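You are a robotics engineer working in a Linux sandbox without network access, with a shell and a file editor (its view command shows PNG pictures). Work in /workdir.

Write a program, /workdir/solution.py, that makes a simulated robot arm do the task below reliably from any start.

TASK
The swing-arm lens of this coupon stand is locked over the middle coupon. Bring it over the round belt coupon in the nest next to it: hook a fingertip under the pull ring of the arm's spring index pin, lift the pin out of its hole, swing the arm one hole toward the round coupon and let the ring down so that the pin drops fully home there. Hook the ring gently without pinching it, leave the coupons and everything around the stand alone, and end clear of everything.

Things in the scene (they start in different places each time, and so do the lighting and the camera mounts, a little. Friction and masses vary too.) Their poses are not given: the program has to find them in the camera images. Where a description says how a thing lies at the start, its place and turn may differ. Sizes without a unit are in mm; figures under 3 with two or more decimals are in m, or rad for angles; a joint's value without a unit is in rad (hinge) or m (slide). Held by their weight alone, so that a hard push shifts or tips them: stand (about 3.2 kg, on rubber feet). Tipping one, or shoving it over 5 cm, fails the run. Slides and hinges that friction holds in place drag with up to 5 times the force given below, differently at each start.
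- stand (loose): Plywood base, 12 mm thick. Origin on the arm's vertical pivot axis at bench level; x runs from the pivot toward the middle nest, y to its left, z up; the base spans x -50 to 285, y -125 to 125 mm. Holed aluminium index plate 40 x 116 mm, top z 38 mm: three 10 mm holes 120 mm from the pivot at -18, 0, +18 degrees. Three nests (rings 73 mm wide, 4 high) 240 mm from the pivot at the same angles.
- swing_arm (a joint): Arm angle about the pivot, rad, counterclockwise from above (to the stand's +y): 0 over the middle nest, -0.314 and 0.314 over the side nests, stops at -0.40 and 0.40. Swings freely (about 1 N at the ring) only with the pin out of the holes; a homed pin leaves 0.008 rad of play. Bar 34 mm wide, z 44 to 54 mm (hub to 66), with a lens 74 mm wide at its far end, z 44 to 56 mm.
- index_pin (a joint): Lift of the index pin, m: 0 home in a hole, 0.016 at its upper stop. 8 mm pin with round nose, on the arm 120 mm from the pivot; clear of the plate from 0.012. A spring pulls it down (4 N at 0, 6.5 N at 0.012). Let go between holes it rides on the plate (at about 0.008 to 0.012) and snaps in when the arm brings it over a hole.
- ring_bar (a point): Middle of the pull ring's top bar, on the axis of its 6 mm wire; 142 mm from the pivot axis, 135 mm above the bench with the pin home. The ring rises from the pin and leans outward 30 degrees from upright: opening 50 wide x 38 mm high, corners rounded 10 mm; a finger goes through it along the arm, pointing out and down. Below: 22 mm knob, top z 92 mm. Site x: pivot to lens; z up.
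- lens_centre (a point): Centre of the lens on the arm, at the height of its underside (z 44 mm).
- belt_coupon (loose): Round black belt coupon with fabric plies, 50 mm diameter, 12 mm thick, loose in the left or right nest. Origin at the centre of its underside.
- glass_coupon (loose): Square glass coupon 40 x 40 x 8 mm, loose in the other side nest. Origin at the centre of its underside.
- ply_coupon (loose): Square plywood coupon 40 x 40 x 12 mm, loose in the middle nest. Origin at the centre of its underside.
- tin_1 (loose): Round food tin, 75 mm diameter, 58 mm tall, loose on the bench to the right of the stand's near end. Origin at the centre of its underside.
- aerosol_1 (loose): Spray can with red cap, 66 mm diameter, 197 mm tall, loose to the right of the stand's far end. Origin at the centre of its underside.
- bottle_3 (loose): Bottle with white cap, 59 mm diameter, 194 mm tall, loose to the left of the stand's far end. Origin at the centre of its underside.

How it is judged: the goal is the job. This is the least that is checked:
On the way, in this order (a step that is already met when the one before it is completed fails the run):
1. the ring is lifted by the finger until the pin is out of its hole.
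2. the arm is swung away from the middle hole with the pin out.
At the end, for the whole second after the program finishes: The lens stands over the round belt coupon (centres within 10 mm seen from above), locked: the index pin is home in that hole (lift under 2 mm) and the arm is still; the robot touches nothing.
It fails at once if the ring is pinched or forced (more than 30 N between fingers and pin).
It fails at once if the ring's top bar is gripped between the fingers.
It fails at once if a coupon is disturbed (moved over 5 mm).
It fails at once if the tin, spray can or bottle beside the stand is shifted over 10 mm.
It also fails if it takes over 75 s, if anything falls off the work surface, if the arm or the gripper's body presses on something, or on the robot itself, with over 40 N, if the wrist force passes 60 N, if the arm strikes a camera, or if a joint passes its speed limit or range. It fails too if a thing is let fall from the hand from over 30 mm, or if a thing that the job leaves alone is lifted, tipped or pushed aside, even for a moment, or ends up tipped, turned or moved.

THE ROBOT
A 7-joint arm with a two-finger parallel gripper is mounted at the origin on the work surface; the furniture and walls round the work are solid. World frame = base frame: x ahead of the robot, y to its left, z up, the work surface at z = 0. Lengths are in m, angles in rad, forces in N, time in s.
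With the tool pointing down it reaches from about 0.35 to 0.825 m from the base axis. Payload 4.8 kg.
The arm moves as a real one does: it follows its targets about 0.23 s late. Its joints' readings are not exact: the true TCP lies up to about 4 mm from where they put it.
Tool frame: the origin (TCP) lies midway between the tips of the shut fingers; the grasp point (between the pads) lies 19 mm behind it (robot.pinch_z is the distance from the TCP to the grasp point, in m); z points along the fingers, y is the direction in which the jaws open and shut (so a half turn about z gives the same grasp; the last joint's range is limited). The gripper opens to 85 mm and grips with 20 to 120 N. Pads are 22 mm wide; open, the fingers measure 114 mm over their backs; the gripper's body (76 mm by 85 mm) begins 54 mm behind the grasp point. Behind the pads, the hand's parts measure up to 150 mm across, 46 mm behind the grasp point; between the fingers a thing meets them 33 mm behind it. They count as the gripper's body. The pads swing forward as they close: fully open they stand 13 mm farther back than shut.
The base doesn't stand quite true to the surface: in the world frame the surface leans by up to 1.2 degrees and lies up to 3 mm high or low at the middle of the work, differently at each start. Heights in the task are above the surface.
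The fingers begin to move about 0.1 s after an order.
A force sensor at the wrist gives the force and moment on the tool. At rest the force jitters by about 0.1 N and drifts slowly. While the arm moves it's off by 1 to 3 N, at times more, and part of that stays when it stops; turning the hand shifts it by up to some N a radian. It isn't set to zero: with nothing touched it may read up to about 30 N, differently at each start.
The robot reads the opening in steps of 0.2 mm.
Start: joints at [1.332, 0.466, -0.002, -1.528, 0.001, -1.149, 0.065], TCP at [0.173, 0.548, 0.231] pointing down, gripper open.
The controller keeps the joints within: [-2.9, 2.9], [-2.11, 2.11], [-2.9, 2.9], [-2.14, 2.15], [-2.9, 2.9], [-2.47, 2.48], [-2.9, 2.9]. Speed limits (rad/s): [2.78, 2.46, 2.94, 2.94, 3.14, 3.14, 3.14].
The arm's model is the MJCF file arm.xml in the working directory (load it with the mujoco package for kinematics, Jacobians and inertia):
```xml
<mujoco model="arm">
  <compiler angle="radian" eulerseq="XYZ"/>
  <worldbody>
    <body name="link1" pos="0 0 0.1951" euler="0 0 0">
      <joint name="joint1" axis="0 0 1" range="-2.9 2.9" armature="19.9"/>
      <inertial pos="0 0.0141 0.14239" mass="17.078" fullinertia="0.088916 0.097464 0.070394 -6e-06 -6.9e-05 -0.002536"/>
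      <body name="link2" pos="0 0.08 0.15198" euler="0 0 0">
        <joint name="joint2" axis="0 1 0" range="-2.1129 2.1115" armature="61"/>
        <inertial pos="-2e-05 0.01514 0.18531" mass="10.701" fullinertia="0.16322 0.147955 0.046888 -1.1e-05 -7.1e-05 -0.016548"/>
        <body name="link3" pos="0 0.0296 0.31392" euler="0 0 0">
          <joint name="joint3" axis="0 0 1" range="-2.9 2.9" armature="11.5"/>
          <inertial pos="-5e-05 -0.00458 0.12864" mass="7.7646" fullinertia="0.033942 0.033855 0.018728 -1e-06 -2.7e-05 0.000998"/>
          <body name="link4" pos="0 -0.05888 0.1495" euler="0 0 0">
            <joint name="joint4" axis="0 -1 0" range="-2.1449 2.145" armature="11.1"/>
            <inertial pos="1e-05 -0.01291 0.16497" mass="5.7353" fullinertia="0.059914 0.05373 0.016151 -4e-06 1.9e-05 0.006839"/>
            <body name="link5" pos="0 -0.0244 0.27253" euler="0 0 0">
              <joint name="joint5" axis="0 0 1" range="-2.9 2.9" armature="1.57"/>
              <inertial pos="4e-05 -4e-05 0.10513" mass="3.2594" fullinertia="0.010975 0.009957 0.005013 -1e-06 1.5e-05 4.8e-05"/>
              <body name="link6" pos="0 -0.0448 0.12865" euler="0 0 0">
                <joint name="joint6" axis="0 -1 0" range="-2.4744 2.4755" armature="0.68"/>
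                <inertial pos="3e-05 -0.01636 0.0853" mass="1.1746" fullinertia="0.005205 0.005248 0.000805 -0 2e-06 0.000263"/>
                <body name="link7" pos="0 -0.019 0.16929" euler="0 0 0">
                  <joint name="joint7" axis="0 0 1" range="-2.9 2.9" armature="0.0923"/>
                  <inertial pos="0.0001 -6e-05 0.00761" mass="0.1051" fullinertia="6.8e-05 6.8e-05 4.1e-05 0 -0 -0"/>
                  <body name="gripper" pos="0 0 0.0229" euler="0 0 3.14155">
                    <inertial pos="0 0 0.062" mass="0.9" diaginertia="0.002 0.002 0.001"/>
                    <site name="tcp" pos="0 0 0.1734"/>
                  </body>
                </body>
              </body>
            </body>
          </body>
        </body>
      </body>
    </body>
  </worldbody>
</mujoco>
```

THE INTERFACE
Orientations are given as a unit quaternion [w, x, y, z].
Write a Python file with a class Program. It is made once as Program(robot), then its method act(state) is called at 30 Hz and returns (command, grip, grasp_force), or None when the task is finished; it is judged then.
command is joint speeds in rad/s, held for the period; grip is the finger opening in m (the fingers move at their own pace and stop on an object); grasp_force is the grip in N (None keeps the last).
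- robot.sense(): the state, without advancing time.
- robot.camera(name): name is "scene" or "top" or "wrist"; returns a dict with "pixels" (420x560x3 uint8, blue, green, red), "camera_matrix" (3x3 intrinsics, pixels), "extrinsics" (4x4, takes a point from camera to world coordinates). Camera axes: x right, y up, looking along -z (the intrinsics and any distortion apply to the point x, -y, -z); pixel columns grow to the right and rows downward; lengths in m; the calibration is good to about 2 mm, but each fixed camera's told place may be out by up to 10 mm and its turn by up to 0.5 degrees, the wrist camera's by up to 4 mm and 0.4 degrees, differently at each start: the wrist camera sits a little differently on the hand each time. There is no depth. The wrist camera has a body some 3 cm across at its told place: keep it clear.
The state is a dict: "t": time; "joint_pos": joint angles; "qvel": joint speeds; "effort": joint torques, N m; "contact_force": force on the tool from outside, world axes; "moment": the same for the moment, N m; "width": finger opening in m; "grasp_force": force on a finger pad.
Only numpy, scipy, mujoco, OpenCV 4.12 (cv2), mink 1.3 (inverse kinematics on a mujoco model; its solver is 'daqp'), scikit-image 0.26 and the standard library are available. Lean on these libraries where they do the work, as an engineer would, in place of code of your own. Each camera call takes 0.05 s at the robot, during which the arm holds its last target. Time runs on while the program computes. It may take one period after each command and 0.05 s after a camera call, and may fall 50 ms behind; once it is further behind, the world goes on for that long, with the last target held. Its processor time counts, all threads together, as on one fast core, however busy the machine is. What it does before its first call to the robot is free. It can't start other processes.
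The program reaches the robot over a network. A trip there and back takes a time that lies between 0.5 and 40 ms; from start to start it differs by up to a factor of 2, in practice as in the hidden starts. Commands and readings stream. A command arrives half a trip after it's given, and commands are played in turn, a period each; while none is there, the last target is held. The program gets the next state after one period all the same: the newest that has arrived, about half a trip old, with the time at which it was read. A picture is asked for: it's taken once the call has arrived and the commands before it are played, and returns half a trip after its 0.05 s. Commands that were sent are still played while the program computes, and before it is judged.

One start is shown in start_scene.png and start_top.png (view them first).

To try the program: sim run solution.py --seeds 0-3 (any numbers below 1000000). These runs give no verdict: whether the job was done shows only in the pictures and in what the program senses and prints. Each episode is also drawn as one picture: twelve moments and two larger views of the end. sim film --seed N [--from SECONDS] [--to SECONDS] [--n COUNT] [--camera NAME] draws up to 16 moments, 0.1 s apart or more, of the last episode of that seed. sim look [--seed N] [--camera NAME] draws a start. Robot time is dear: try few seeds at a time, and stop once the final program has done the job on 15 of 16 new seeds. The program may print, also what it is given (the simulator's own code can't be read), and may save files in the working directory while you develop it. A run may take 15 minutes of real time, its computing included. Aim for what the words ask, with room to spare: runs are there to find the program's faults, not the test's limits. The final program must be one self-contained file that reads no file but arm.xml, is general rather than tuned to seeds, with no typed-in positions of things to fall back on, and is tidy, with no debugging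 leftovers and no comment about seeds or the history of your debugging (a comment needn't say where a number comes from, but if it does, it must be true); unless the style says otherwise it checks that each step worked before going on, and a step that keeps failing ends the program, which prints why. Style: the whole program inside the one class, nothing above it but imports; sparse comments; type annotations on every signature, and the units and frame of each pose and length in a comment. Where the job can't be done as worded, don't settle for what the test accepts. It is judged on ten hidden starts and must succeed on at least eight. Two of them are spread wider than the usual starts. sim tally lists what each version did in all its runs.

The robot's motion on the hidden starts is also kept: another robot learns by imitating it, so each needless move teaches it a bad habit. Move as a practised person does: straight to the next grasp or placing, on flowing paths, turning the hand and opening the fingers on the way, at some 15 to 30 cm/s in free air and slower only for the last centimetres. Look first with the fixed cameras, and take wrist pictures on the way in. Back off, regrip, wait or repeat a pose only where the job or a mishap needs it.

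View /workdir/start_scene.png

View /workdir/start_top.png

```bash
cd /workdir; ls -la; cat arm.xml | head -5; sim --help; sim run --help; sim look --help; sim film --help; nproc; python --version
```

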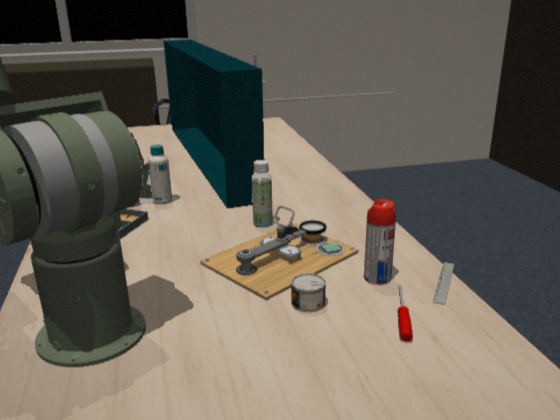

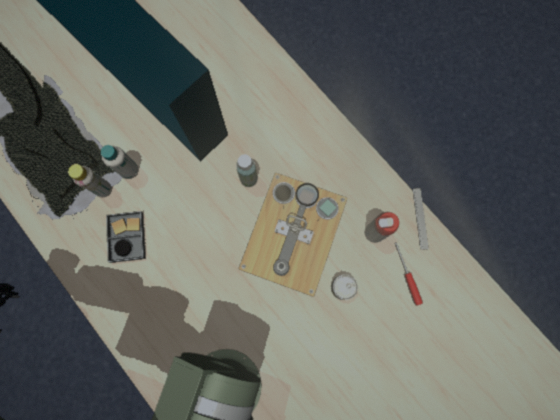

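```text
total 644
drwxr-xr-x  3 agent agent   4096 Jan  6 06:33 .
drwxr-xr-x 23 root  root    4096 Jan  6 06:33 ..
-rw-r--r--  1 agent agent   2423 Jan  1  1970 arm.xml
drwxr-xr-x  2 agent agent   4096 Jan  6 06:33 pics
-rw-r--r--  1 agent agent 331109 Jan  1  1970 start_scene.png
-rw-r--r--  1 agent agent 311111 Jan  1  1970 start_top.png
<mujoco model="arm">
  <compiler angle="radian" eulerseq="XYZ"/>
  <worldbody>
    <body name="link1" pos="0 0 0.1951" euler="0 0 0">
      <joint name="joint1" axis="0 0 1" range="-2.9 2.9" armature="19.9"/>
usage: sim [-h] {run,look,film,tally} ...

positional arguments:
  {run,look,film,tally}

options:
  -h, --help            show this help message and exit
usage: sim run [-h] [--seeds SEEDS] [--film] program

positional arguments:
  program

options:
  -h, --help     show this help message and exit
  --seeds SEEDS
  --film
usage: sim look [-h] [--seed SEED] [--camera CAMERA]

options:
  -h, --help       show this help message and exit
  --seed SEED
  --camera CAMERA
usage: sim film [-h] [--seed SEED] [--from START] [--to STOP] [--n N]
                [--camera CAMERA]

options:
  -h, --help       show this help message and exit
  --seed SEED
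  --from START
  --to STOP
  --n N
  --camera CAMERA
4
Python 3.13.15
```

```bash
cd /workdir; for s in 0 1 2 3 4 5; do sim look --seed $s --camera top; done; sim look --seed 0 --camera wrist; sim look --seed 1; ls pics; sim tally
```

```text
picture: /workdir/pics/look_1.png
picture: /workdir/pics/look_2.png
picture: /workdir/pics/look_3.png
picture: /workdir/pics/look_4.png
picture: /workdir/pics/look_5.png
picture: /workdir/pics/look_6.png
picture: /workdir/pics/look_7.png
picture: /workdir/pics/look_8.png
look_1.png
look_2.png
look_3.png
look_4.png
look_5.png
look_6.png
look_7.png
look_8.png
no runs yet
```

```bash
cd /workdir; python -c "
import cv2,numpy as np
im=[cv2.imread(f'pics/look_{i}.png') for i in range(1,9)]
print([i.shape for i in im])
im=[cv2.resize(i,(560,420)) for i in im]
cv2.imwrite('m.png',np.vstack([np.hstack(im[0:3]),np.hstack(im[3:6]),np.hstack(im[6:8]+[im[0]*0])]))"
```

View /workdir/m.png

```text
[(420, 560, 3), (420, 560, 3), (420, 560, 3), (420, 560, 3), (420, 560, 3), (420, 560, 3), (420, 560, 3), (420, 560, 3)]
```

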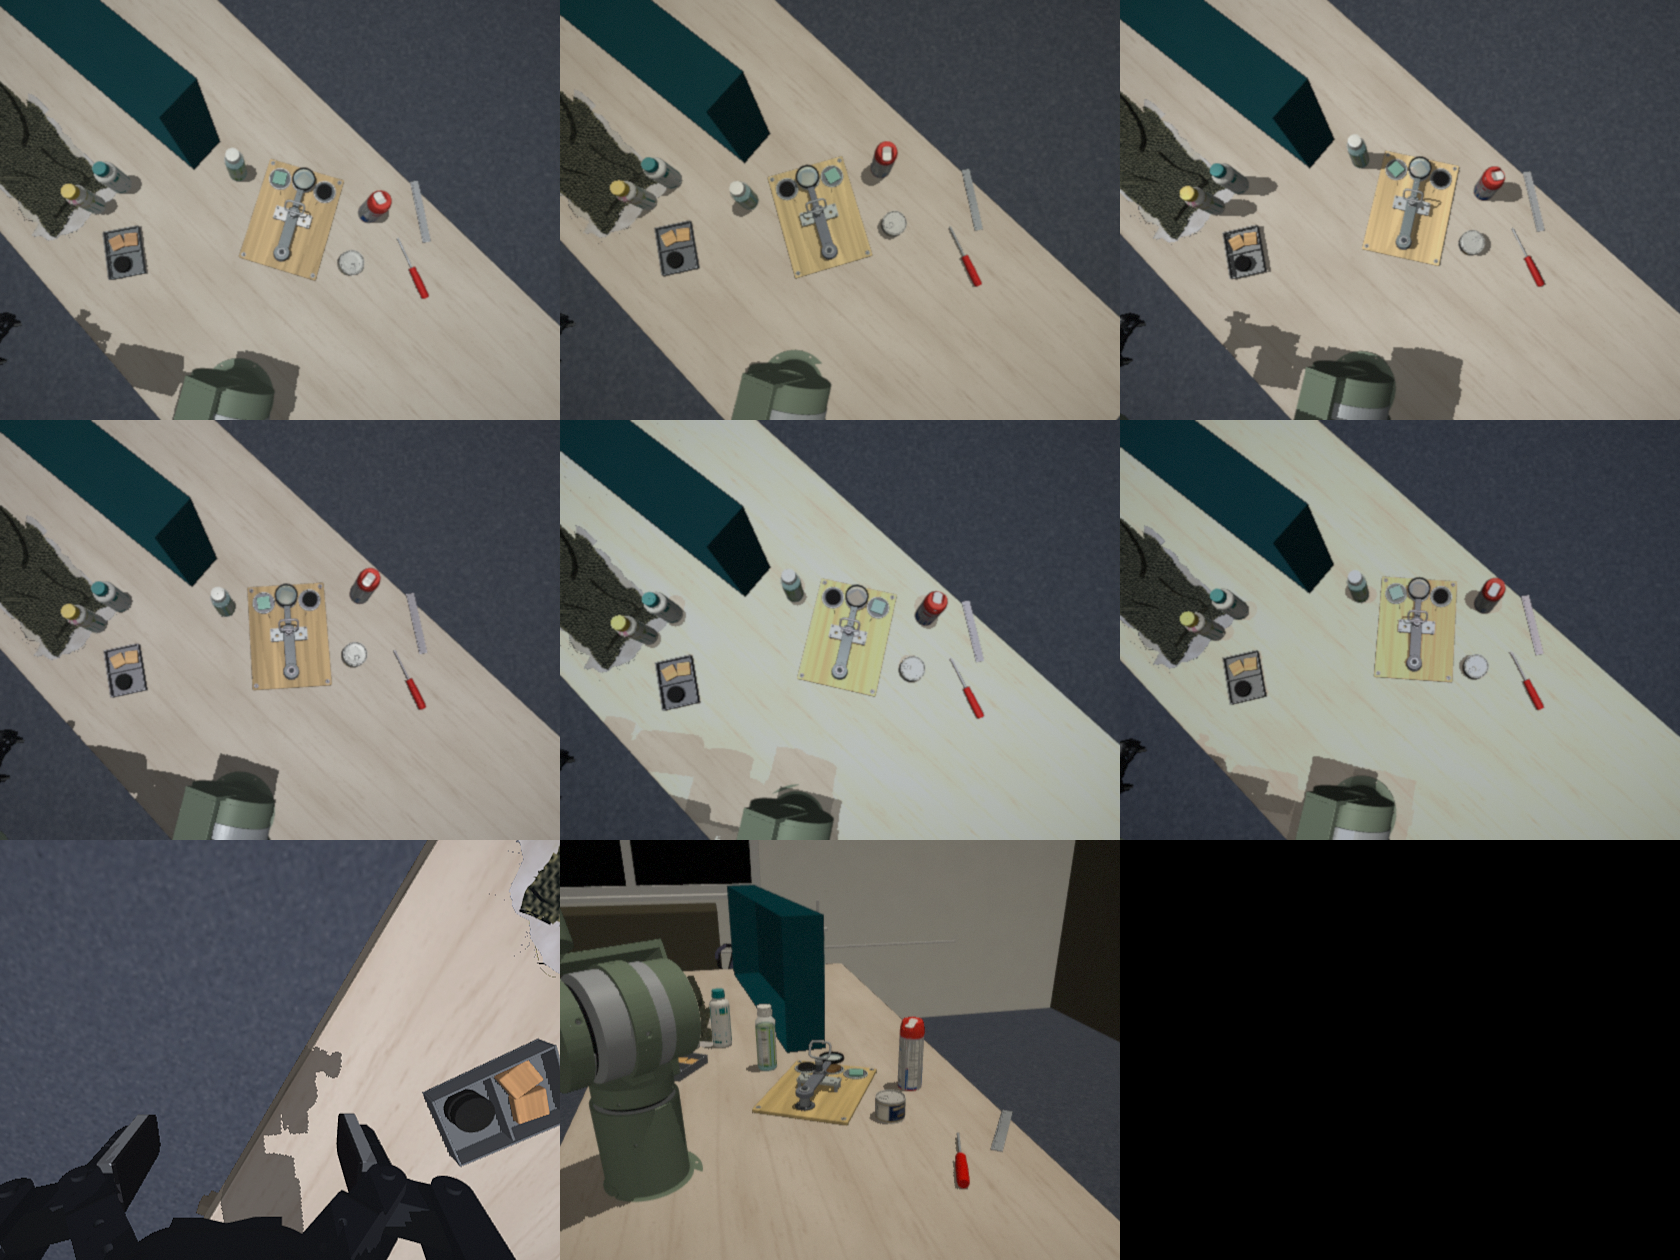

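```bash
cd /workdir; mkdir -p data; cat > cap.py <<'E'
import numpy as np, pickle, time, os
class Program:
    def __init__(self, robot):
        self.r=robot
        print([a for a in dir(robot) if not a.startswith('_')], robot.pinch_z)
    def act(self,s):
        d={n:self.r.camera(n) for n in ('top','scene','wrist')}
        d['s']=s
        k=len(os.listdir('data'))
        pickle.dump(d,open(f'data/c{k}.pkl','wb'))
        np.set_printoptions(precision=4,suppress=True)
        print(k,s)
        for n in ('top','scene','wrist'): print(n,{a:b for a,b in d[n].items() if a!='pixels'})
        return None
E
sim run cap.py --seeds 0-1; ls data
```

```text
seed 0: ran (1.48 s)
  peaks (forces smoothed over 0.04 s; joint_speed as a share of its limit): {'wrist_N': 0.02, 'joint_speed': 0.0}
  printed:
    ['MotionError', 'camera', 'pinch_z', 'sense'] 0.0187
    1 {'t': 0.0, 'joint_pos': array([ 1.3324,  0.4662, -0.0015, -1.5282,  0.0009, -1.1487,  0.0646]), 'qvel': array([-0.0007, -0.0003, -0.0006, -0.0005,  0.0002,  0.0019, -0.0001]), 'effort': array([ -0.0184, -98.5451,  -4.8229,  27.0515,  -1.222 ,  -0.0436,
             0.0057]), 'contact_force': array([  3.3332,   6.2662, -10.4869]), 'moment': array([ 0.1546, -0.201 , -0.0743]), 'grasp_force': 0.0, 'width': 0.085358}
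    top {'camera_matrix': array([[444.2026,   0.    , 280.6266],
           [  0.    , 444.2026, 211.6407],
           [  0.    ,   0.    ,   1.    ]]), 'extrinsics': array([[-0.0003,  0.9819, -0.1892,  0.2913],
           [-1.    , -0.002 , -0.0088, -0.1383],
           [-0.009 ,  0.1892,  0.9819,  1.3994],
           [ 0.    ,  0.    ,  0.    ,  1.    ]])}
    scene {'camera_matrix': array([[539.6571,   0.    , 279.5245],
           [  0.    , 539.6571, 217.0047],
           [  0.    ,   0.    ,   1.    ]]), 'extrinsics': array([[ 0.5085,  0.343 , -0.7898, -0.6095],
           [-0.86  ,  0.1562, -0.4858, -0.8519],
           [-0.0432,  0.9263,  0.3744,  0.6391],
           [ 0.    ,  0.    ,  0.    ,  1.    ]])}
    wrist {'camera_matrix': array([[308.6309,   0.    , 279.3149],
           [  0.    , 308.6309, 209.0006],
           [  0.    ,   0.    ,   1.    ]]), 'extrinsics': array([[ 0.9532,  0.2864,  0.0963,  0.2134],
           [-0.3022,  0.9045,  0.301 ,  0.621 ],
           [-0.0009, -0.3161,  0.9487,  0.3735],
           [ 0.    ,  0.    ,  0.    ,  1.    ]])}
seed 1: ran (1.47 s)
  peaks (forces smoothed over 0.04 s; joint_speed as a share of its limit): {'wrist_N': 0.03, 'joint_speed': 0.0}
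  printed:
    ['MotionError', 'camera', 'pinch_z', 'sense'] 0.0187
    0 {'t': 0.0, 'joint_pos': array([ 1.3324,  0.4662, -0.0015, -1.5282,  0.0009, -1.1487,  0.0646]), 'qvel': array([-0.0005, -0.    ,  0.0007,  0.0008,  0.0003,  0.0006,  0.0002]), 'effort': array([ -1.3469, -73.9399,  -5.08  ,  38.0893,  -1.264 ,   0.0113,
             0.0056]), 'contact_force': array([ 0.8944, -6.0737, -2.7069]), 'moment': array([-0.0623,  0.0062, -0.0648]), 'grasp_force': 0.0, 'width': 0.085358}
    top {'camera_matrix': array([[444.2026,   0.    , 280.6266],
           [  0.    , 444.2026, 211.6407],
           [  0.    ,   0.    ,   1.    ]]), 'extrinsics': array([[-0.0189,  0.9886, -0.1494,  0.3087],
           [-0.9998, -0.0183,  0.0052, -0.1304],
           [ 0.0024,  0.1495,  0.9888,  1.3925],
           [ 0.    ,  0.    ,  0.    ,  1.    ]])}
    scene {'camera_matrix': array([[539.6571,   0.    , 279.5245],
           [  0.    , 539.6571, 217.0047],
           [  0.    ,   0.    ,   1.    ]]), 'extrinsics': array([[ 0.5194,  0.3396, -0.7841, -0.581 ],
           [-0.8544,  0.1924, -0.4827, -0.8245],
           [-0.0131,  0.9207,  0.3901,  0.6618],
           [ 0.    ,  0.    ,  0.    ,  1.    ]])}
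    wrist {'camera_matrix': array([[308.6309,   0.    , 279.3149],
           [  0.    , 308.6309, 209.0006],
           [  0.    ,   0.    ,   1.    ]]), 'extrinsics': array([[ 0.9533,  0.2864,  0.0963,  0.2134],
           [-0.3022,  0.9045,  0.301 ,  0.621 ],
           [-0.0009, -0.3161,  0.9487,  0.3735],
           [ 0.    ,  0.    ,  0.    ,  1.    ]])}
2 run
c0.pkl
c1.pkl
```

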